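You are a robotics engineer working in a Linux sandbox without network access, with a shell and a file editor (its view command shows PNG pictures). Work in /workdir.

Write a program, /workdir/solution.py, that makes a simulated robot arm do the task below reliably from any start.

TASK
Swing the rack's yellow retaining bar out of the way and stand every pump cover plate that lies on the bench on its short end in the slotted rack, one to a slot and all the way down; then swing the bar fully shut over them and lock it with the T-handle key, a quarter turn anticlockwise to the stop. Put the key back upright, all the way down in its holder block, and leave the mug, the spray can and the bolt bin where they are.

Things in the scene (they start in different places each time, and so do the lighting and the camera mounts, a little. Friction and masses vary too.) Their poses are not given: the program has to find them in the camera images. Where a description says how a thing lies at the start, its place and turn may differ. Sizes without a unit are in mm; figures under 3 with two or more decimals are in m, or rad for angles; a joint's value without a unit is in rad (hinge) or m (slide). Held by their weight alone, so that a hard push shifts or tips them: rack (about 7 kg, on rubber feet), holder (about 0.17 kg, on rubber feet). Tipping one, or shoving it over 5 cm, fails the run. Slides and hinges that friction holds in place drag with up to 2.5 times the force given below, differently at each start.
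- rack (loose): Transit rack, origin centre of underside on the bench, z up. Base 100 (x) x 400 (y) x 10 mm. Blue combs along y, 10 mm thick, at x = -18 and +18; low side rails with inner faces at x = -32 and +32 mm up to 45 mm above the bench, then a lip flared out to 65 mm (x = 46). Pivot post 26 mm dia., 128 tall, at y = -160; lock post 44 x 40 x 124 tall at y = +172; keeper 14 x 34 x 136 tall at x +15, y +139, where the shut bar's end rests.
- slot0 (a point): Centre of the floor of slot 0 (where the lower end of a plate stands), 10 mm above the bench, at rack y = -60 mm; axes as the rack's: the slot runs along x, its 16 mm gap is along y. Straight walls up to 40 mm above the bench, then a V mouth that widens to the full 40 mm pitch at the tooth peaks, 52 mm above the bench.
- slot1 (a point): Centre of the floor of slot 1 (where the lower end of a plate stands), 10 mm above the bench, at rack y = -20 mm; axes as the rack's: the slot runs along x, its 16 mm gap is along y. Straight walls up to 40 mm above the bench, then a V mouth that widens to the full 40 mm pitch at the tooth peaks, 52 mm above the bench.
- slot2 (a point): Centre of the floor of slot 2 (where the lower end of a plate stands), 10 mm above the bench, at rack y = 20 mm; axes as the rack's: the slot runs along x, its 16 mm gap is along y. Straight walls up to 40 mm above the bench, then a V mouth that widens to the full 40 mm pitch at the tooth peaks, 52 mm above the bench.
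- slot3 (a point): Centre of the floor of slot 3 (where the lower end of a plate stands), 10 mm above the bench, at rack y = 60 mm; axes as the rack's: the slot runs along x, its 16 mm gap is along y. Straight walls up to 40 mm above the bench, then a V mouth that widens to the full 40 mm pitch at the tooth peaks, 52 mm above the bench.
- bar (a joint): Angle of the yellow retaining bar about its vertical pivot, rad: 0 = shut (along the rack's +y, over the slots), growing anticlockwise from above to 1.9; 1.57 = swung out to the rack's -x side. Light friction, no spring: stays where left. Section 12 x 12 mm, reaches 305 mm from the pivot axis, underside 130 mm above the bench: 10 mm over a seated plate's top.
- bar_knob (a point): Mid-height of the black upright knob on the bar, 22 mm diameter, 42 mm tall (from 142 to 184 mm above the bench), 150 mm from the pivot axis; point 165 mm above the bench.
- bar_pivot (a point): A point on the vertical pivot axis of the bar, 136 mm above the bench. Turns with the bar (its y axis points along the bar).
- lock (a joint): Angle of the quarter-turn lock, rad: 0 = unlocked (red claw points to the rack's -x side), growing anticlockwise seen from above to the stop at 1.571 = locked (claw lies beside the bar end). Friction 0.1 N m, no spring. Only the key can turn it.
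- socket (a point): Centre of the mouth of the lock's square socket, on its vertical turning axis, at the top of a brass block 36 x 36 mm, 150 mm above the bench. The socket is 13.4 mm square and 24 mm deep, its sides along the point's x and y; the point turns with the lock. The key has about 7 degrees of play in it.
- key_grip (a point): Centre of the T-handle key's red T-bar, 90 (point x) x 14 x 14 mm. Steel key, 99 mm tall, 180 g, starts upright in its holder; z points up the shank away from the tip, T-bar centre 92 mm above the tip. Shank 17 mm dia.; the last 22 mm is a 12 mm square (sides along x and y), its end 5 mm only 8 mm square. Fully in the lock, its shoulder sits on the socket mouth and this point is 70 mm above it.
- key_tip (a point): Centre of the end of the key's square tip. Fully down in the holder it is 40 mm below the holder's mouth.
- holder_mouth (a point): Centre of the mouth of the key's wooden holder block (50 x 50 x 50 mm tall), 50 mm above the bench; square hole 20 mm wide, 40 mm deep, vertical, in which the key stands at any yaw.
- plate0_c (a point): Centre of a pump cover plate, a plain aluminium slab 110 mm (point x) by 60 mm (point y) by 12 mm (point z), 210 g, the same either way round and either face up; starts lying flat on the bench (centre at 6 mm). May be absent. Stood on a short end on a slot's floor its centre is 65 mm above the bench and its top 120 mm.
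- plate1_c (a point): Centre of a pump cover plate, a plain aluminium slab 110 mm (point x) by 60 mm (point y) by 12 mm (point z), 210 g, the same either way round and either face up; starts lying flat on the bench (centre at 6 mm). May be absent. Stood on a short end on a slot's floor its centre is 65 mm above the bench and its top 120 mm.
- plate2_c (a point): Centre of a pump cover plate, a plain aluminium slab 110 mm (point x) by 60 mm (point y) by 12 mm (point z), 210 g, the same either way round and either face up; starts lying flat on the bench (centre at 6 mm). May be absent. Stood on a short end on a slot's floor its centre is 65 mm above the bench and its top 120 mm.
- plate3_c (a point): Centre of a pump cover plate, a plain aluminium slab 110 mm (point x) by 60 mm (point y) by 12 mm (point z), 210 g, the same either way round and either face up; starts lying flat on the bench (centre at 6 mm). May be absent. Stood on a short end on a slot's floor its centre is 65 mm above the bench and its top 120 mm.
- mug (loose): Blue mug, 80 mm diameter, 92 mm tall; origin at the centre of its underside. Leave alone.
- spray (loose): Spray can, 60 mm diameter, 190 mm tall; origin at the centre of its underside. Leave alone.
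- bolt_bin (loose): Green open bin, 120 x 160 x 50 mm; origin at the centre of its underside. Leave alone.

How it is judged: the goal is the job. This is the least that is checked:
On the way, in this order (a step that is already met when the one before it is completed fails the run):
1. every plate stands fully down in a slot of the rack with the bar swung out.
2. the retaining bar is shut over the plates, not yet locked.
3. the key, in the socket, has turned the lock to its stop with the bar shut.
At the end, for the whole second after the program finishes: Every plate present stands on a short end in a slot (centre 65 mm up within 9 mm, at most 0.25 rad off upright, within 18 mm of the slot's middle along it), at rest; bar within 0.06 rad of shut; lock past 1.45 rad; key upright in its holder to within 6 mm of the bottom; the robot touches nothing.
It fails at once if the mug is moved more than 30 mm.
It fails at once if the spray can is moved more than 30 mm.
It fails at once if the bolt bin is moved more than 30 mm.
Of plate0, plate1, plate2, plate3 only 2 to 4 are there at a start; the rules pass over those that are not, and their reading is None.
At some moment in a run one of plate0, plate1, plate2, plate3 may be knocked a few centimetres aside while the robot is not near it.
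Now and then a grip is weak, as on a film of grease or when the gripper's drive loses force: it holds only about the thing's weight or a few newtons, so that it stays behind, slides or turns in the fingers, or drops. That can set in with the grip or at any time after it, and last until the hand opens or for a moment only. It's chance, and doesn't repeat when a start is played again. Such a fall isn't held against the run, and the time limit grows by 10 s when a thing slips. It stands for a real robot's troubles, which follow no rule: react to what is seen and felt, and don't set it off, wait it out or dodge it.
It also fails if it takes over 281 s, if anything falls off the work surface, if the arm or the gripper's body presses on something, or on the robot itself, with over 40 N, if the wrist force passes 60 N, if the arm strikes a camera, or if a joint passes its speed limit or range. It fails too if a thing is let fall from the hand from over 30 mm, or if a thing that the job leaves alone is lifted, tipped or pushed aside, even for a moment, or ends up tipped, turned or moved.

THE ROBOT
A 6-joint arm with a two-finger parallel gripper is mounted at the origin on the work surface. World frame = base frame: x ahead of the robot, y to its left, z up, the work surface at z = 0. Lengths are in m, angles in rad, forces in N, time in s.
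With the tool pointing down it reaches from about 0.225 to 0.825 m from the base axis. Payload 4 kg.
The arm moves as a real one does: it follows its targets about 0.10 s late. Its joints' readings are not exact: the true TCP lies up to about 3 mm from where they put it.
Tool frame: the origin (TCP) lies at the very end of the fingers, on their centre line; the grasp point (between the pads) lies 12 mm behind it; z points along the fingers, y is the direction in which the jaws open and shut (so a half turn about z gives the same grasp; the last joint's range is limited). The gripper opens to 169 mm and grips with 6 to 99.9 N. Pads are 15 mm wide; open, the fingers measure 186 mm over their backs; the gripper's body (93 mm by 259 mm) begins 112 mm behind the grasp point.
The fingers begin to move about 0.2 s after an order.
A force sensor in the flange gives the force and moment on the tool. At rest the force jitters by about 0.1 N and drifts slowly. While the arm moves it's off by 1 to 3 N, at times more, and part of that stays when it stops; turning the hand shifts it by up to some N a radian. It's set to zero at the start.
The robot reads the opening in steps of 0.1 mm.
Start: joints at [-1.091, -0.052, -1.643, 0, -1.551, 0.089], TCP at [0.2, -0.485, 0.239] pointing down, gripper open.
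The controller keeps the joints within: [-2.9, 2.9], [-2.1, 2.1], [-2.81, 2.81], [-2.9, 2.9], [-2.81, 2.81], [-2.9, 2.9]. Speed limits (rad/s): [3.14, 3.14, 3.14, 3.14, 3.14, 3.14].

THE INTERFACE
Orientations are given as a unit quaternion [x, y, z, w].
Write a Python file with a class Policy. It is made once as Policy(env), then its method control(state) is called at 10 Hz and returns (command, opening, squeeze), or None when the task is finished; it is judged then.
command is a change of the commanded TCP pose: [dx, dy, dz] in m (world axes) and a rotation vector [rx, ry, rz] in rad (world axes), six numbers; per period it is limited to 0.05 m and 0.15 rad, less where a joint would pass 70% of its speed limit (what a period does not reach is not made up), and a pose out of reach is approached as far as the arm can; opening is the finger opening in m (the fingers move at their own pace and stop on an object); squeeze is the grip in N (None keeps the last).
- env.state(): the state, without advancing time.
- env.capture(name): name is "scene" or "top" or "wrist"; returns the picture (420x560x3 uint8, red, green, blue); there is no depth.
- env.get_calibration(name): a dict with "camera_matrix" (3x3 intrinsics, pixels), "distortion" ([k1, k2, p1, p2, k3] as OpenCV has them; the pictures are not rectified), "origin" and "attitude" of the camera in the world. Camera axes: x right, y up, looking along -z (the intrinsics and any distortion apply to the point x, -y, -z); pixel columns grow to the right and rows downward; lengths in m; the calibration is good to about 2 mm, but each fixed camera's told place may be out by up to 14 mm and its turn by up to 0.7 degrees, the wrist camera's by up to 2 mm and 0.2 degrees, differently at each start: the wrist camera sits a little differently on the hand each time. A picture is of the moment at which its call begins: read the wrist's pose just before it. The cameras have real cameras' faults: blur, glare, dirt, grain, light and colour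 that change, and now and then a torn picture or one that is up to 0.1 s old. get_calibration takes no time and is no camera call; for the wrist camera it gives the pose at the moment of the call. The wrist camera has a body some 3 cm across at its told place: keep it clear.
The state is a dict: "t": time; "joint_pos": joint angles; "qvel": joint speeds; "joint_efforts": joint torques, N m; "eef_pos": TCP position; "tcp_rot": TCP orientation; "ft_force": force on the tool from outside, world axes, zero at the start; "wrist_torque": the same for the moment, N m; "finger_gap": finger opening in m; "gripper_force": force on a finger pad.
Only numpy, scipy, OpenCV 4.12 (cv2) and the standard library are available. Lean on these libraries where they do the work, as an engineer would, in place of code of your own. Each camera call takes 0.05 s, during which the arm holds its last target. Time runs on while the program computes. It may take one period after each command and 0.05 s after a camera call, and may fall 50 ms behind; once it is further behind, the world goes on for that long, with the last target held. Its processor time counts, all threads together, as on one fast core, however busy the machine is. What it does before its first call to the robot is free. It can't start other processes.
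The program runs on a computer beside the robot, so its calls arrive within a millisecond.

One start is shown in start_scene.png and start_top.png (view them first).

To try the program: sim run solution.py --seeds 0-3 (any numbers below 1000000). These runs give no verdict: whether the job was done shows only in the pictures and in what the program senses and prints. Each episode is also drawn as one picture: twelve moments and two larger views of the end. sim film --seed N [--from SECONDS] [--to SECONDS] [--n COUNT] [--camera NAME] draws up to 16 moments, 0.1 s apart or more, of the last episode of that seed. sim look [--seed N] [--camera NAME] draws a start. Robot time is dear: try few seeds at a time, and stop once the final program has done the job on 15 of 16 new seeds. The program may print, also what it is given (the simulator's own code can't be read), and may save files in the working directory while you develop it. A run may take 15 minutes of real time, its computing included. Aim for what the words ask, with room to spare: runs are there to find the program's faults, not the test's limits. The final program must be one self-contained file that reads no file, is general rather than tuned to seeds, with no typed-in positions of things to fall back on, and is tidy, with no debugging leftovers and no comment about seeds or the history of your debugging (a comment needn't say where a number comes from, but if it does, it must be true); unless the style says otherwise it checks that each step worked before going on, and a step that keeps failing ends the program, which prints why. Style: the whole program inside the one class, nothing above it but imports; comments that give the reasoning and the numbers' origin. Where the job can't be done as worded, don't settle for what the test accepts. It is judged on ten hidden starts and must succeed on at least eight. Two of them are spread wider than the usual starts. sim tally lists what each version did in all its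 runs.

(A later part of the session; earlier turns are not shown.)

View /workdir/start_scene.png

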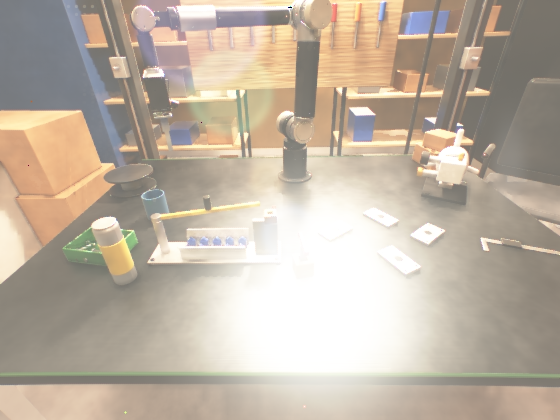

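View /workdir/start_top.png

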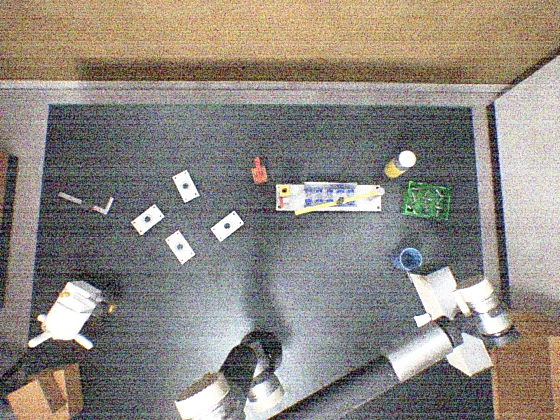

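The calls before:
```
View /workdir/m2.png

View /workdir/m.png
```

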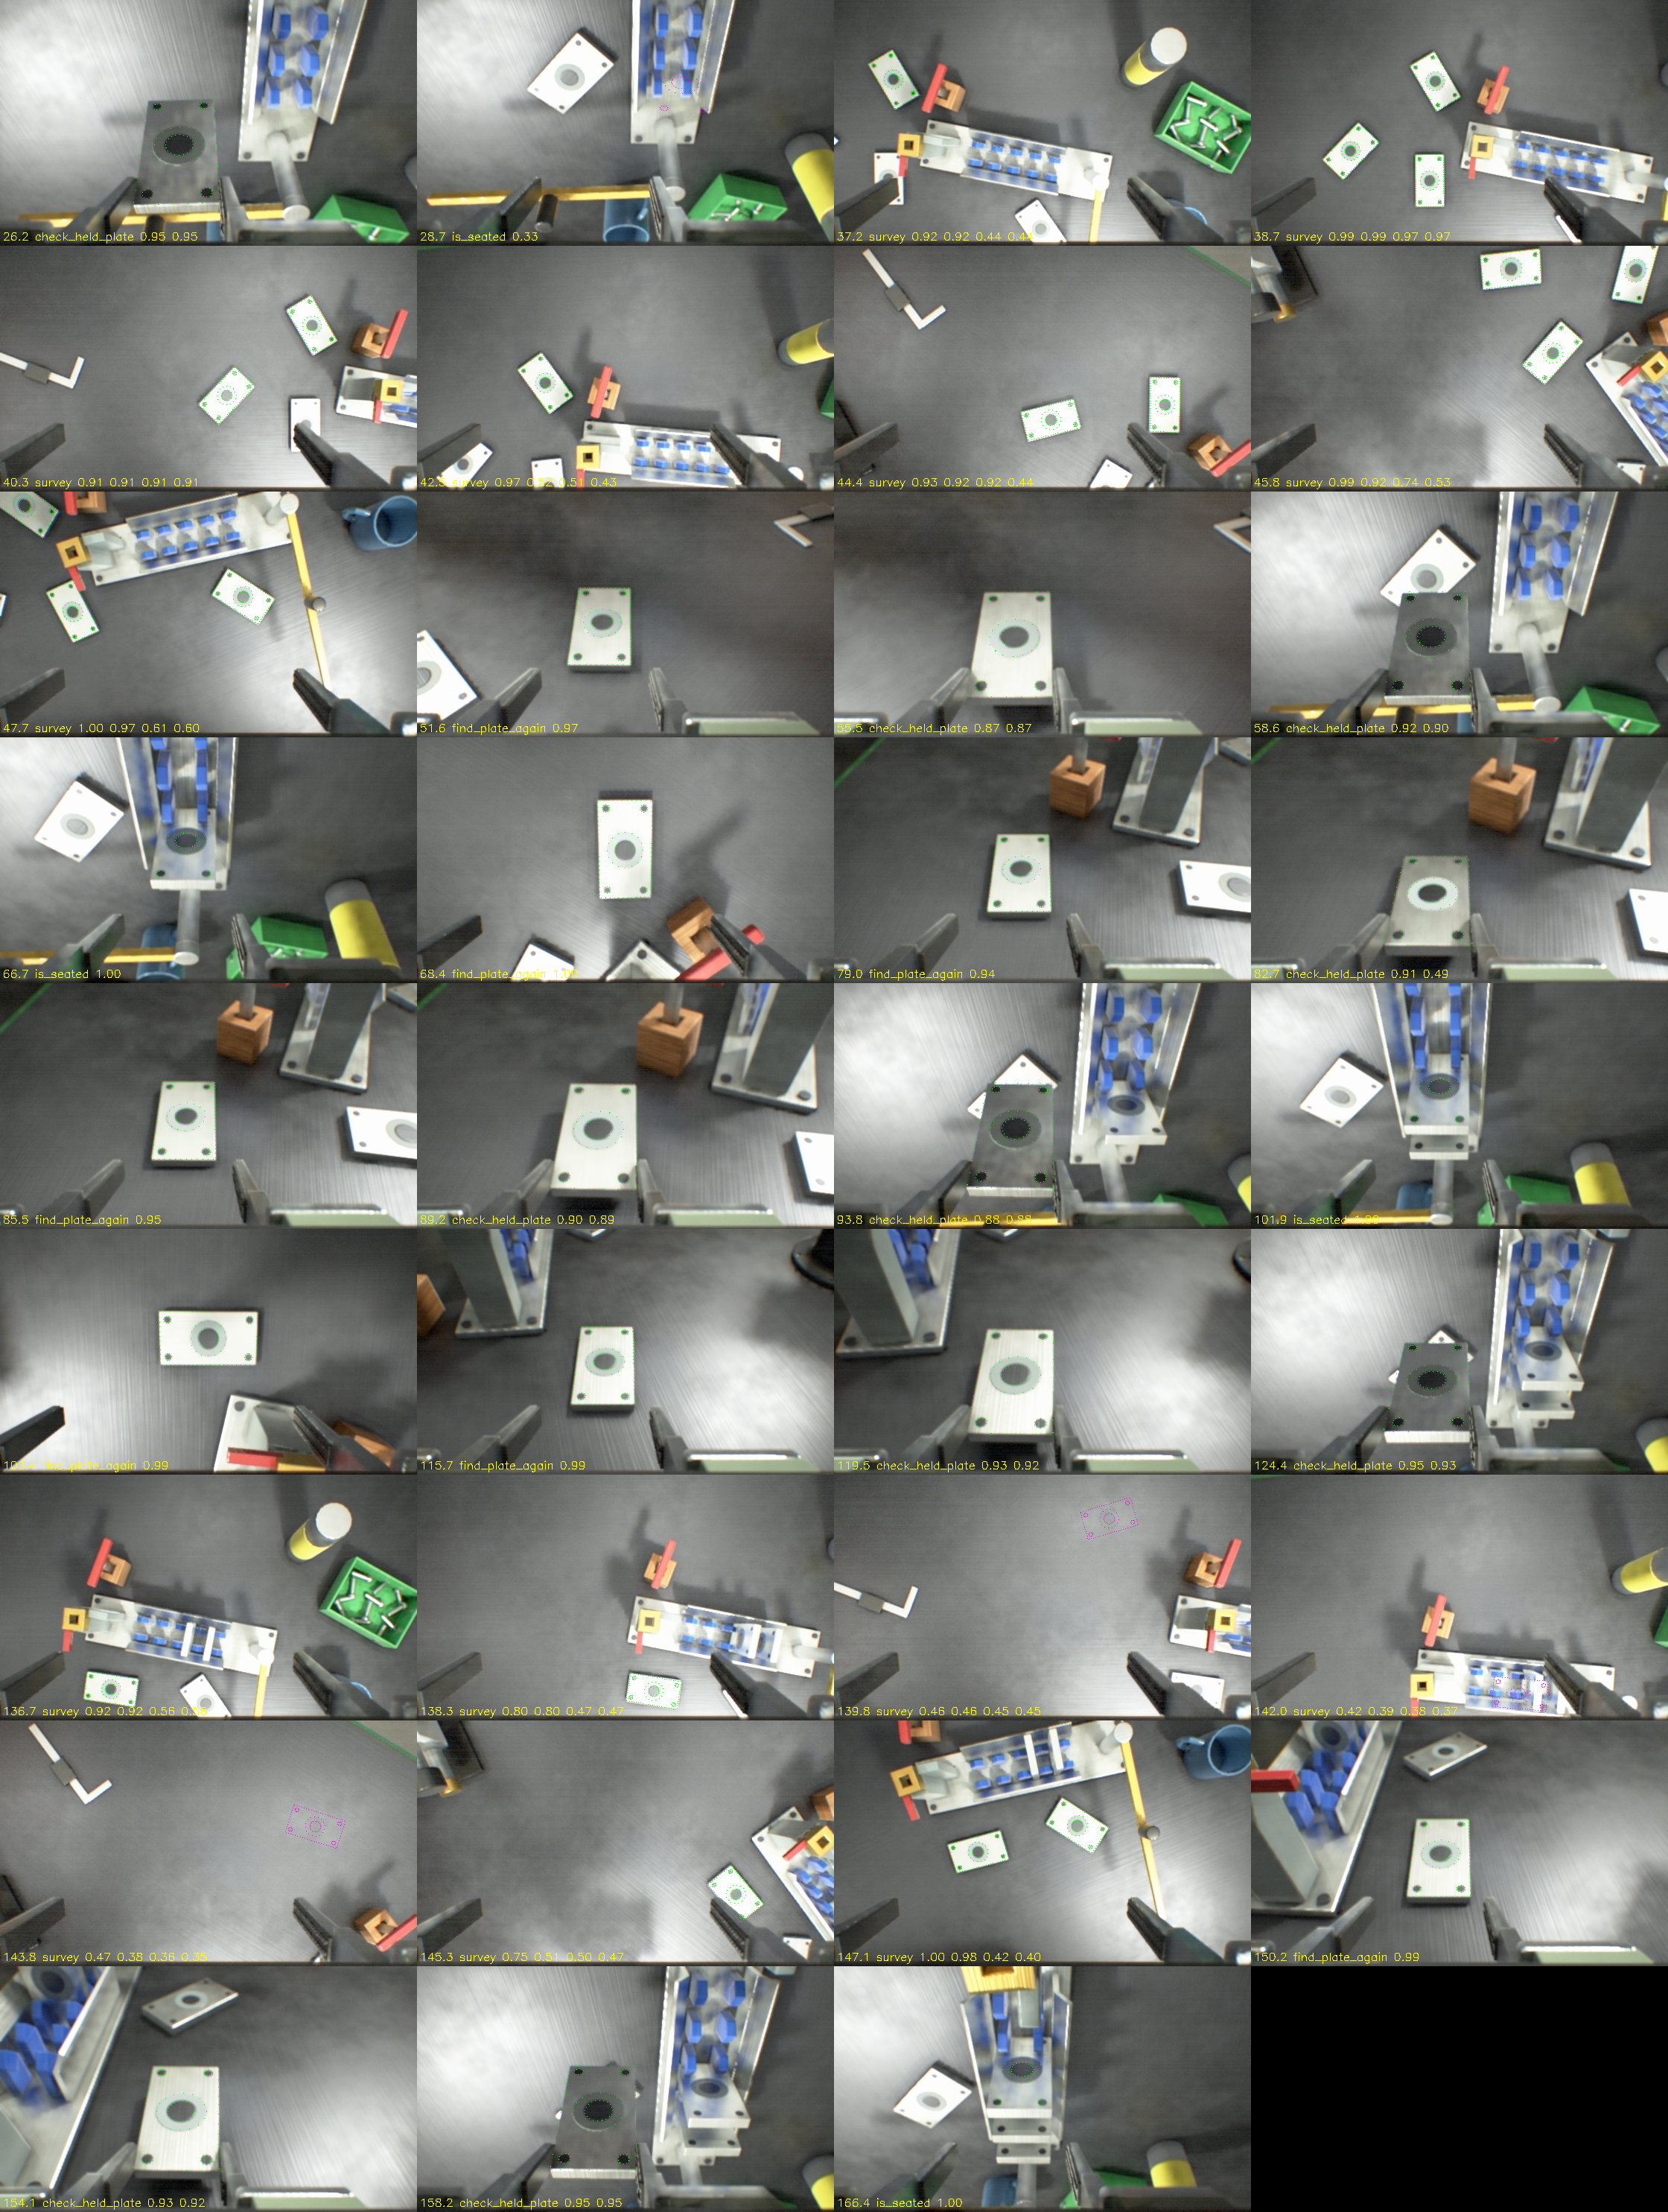

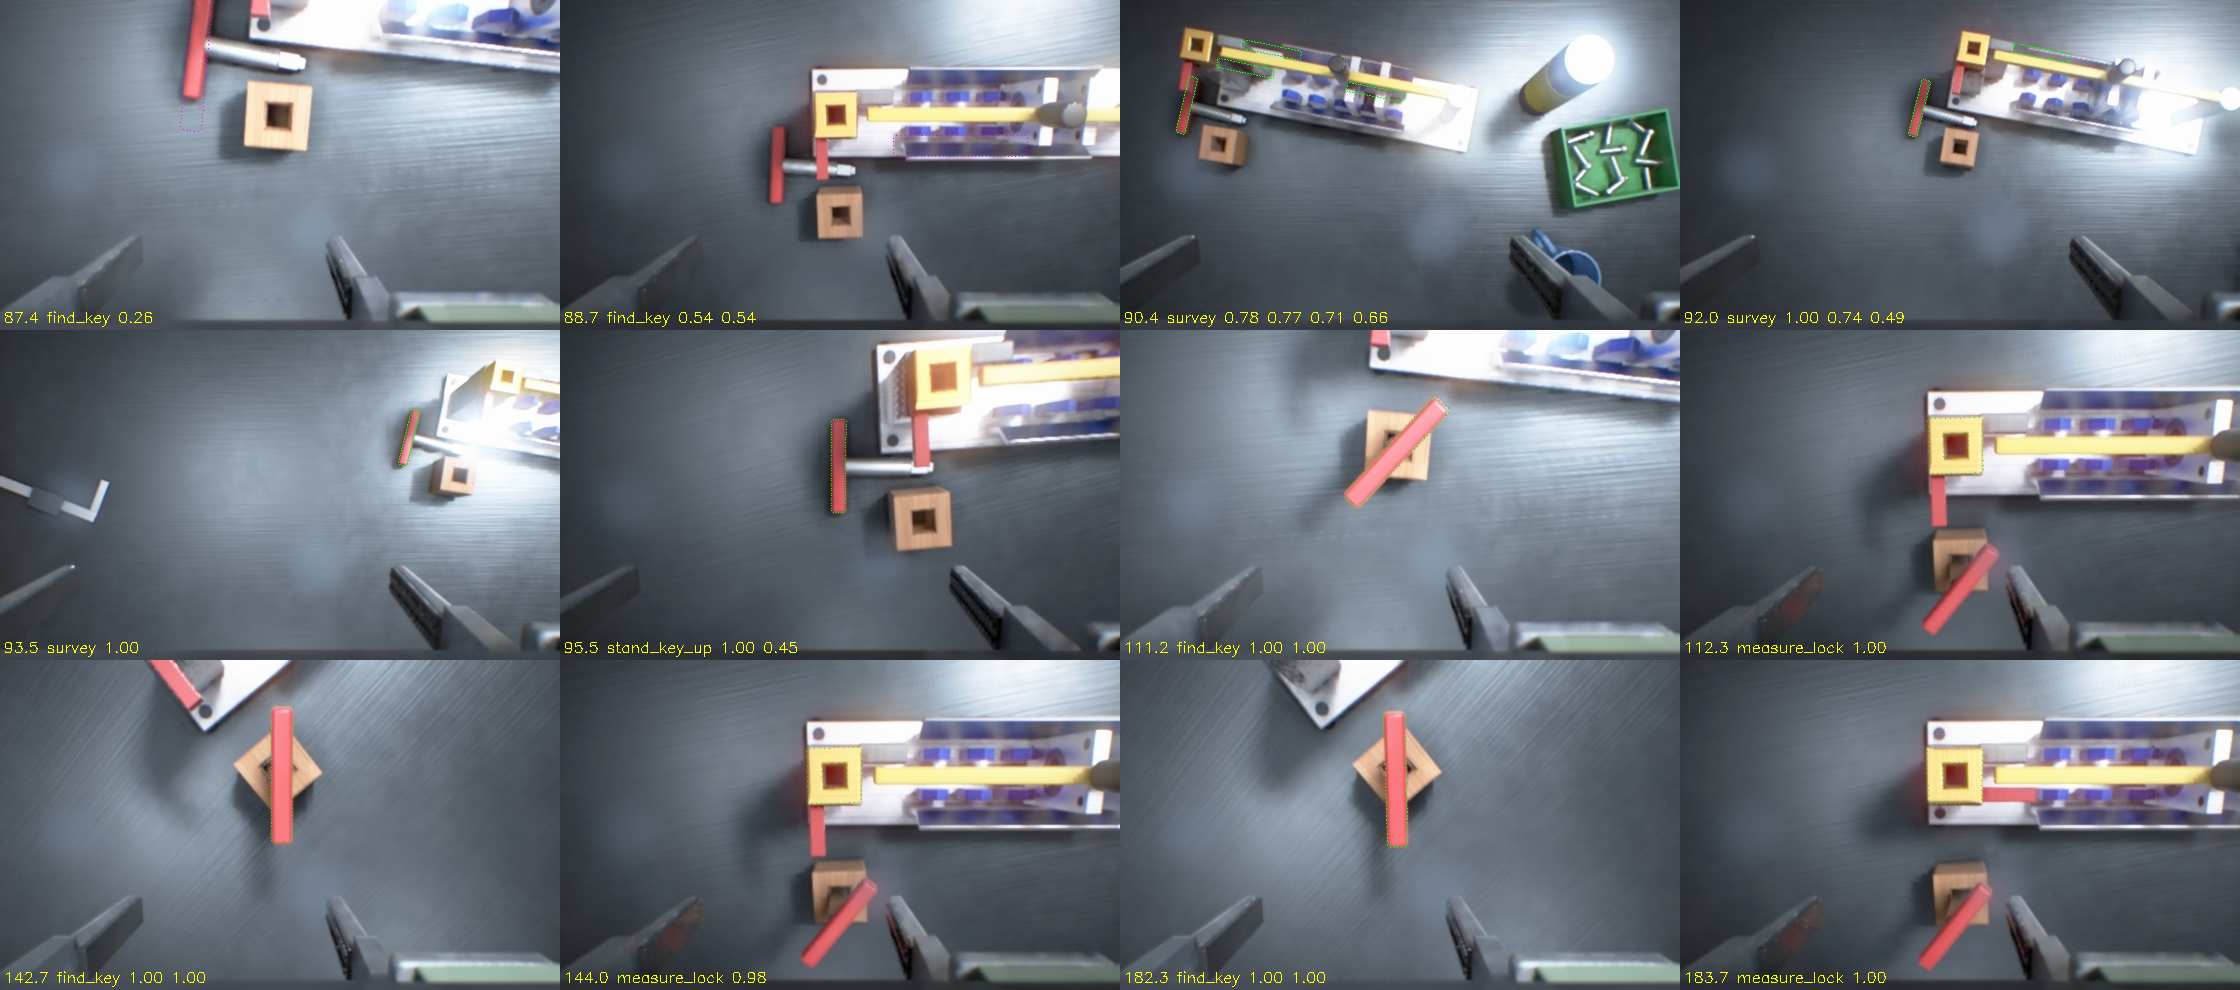

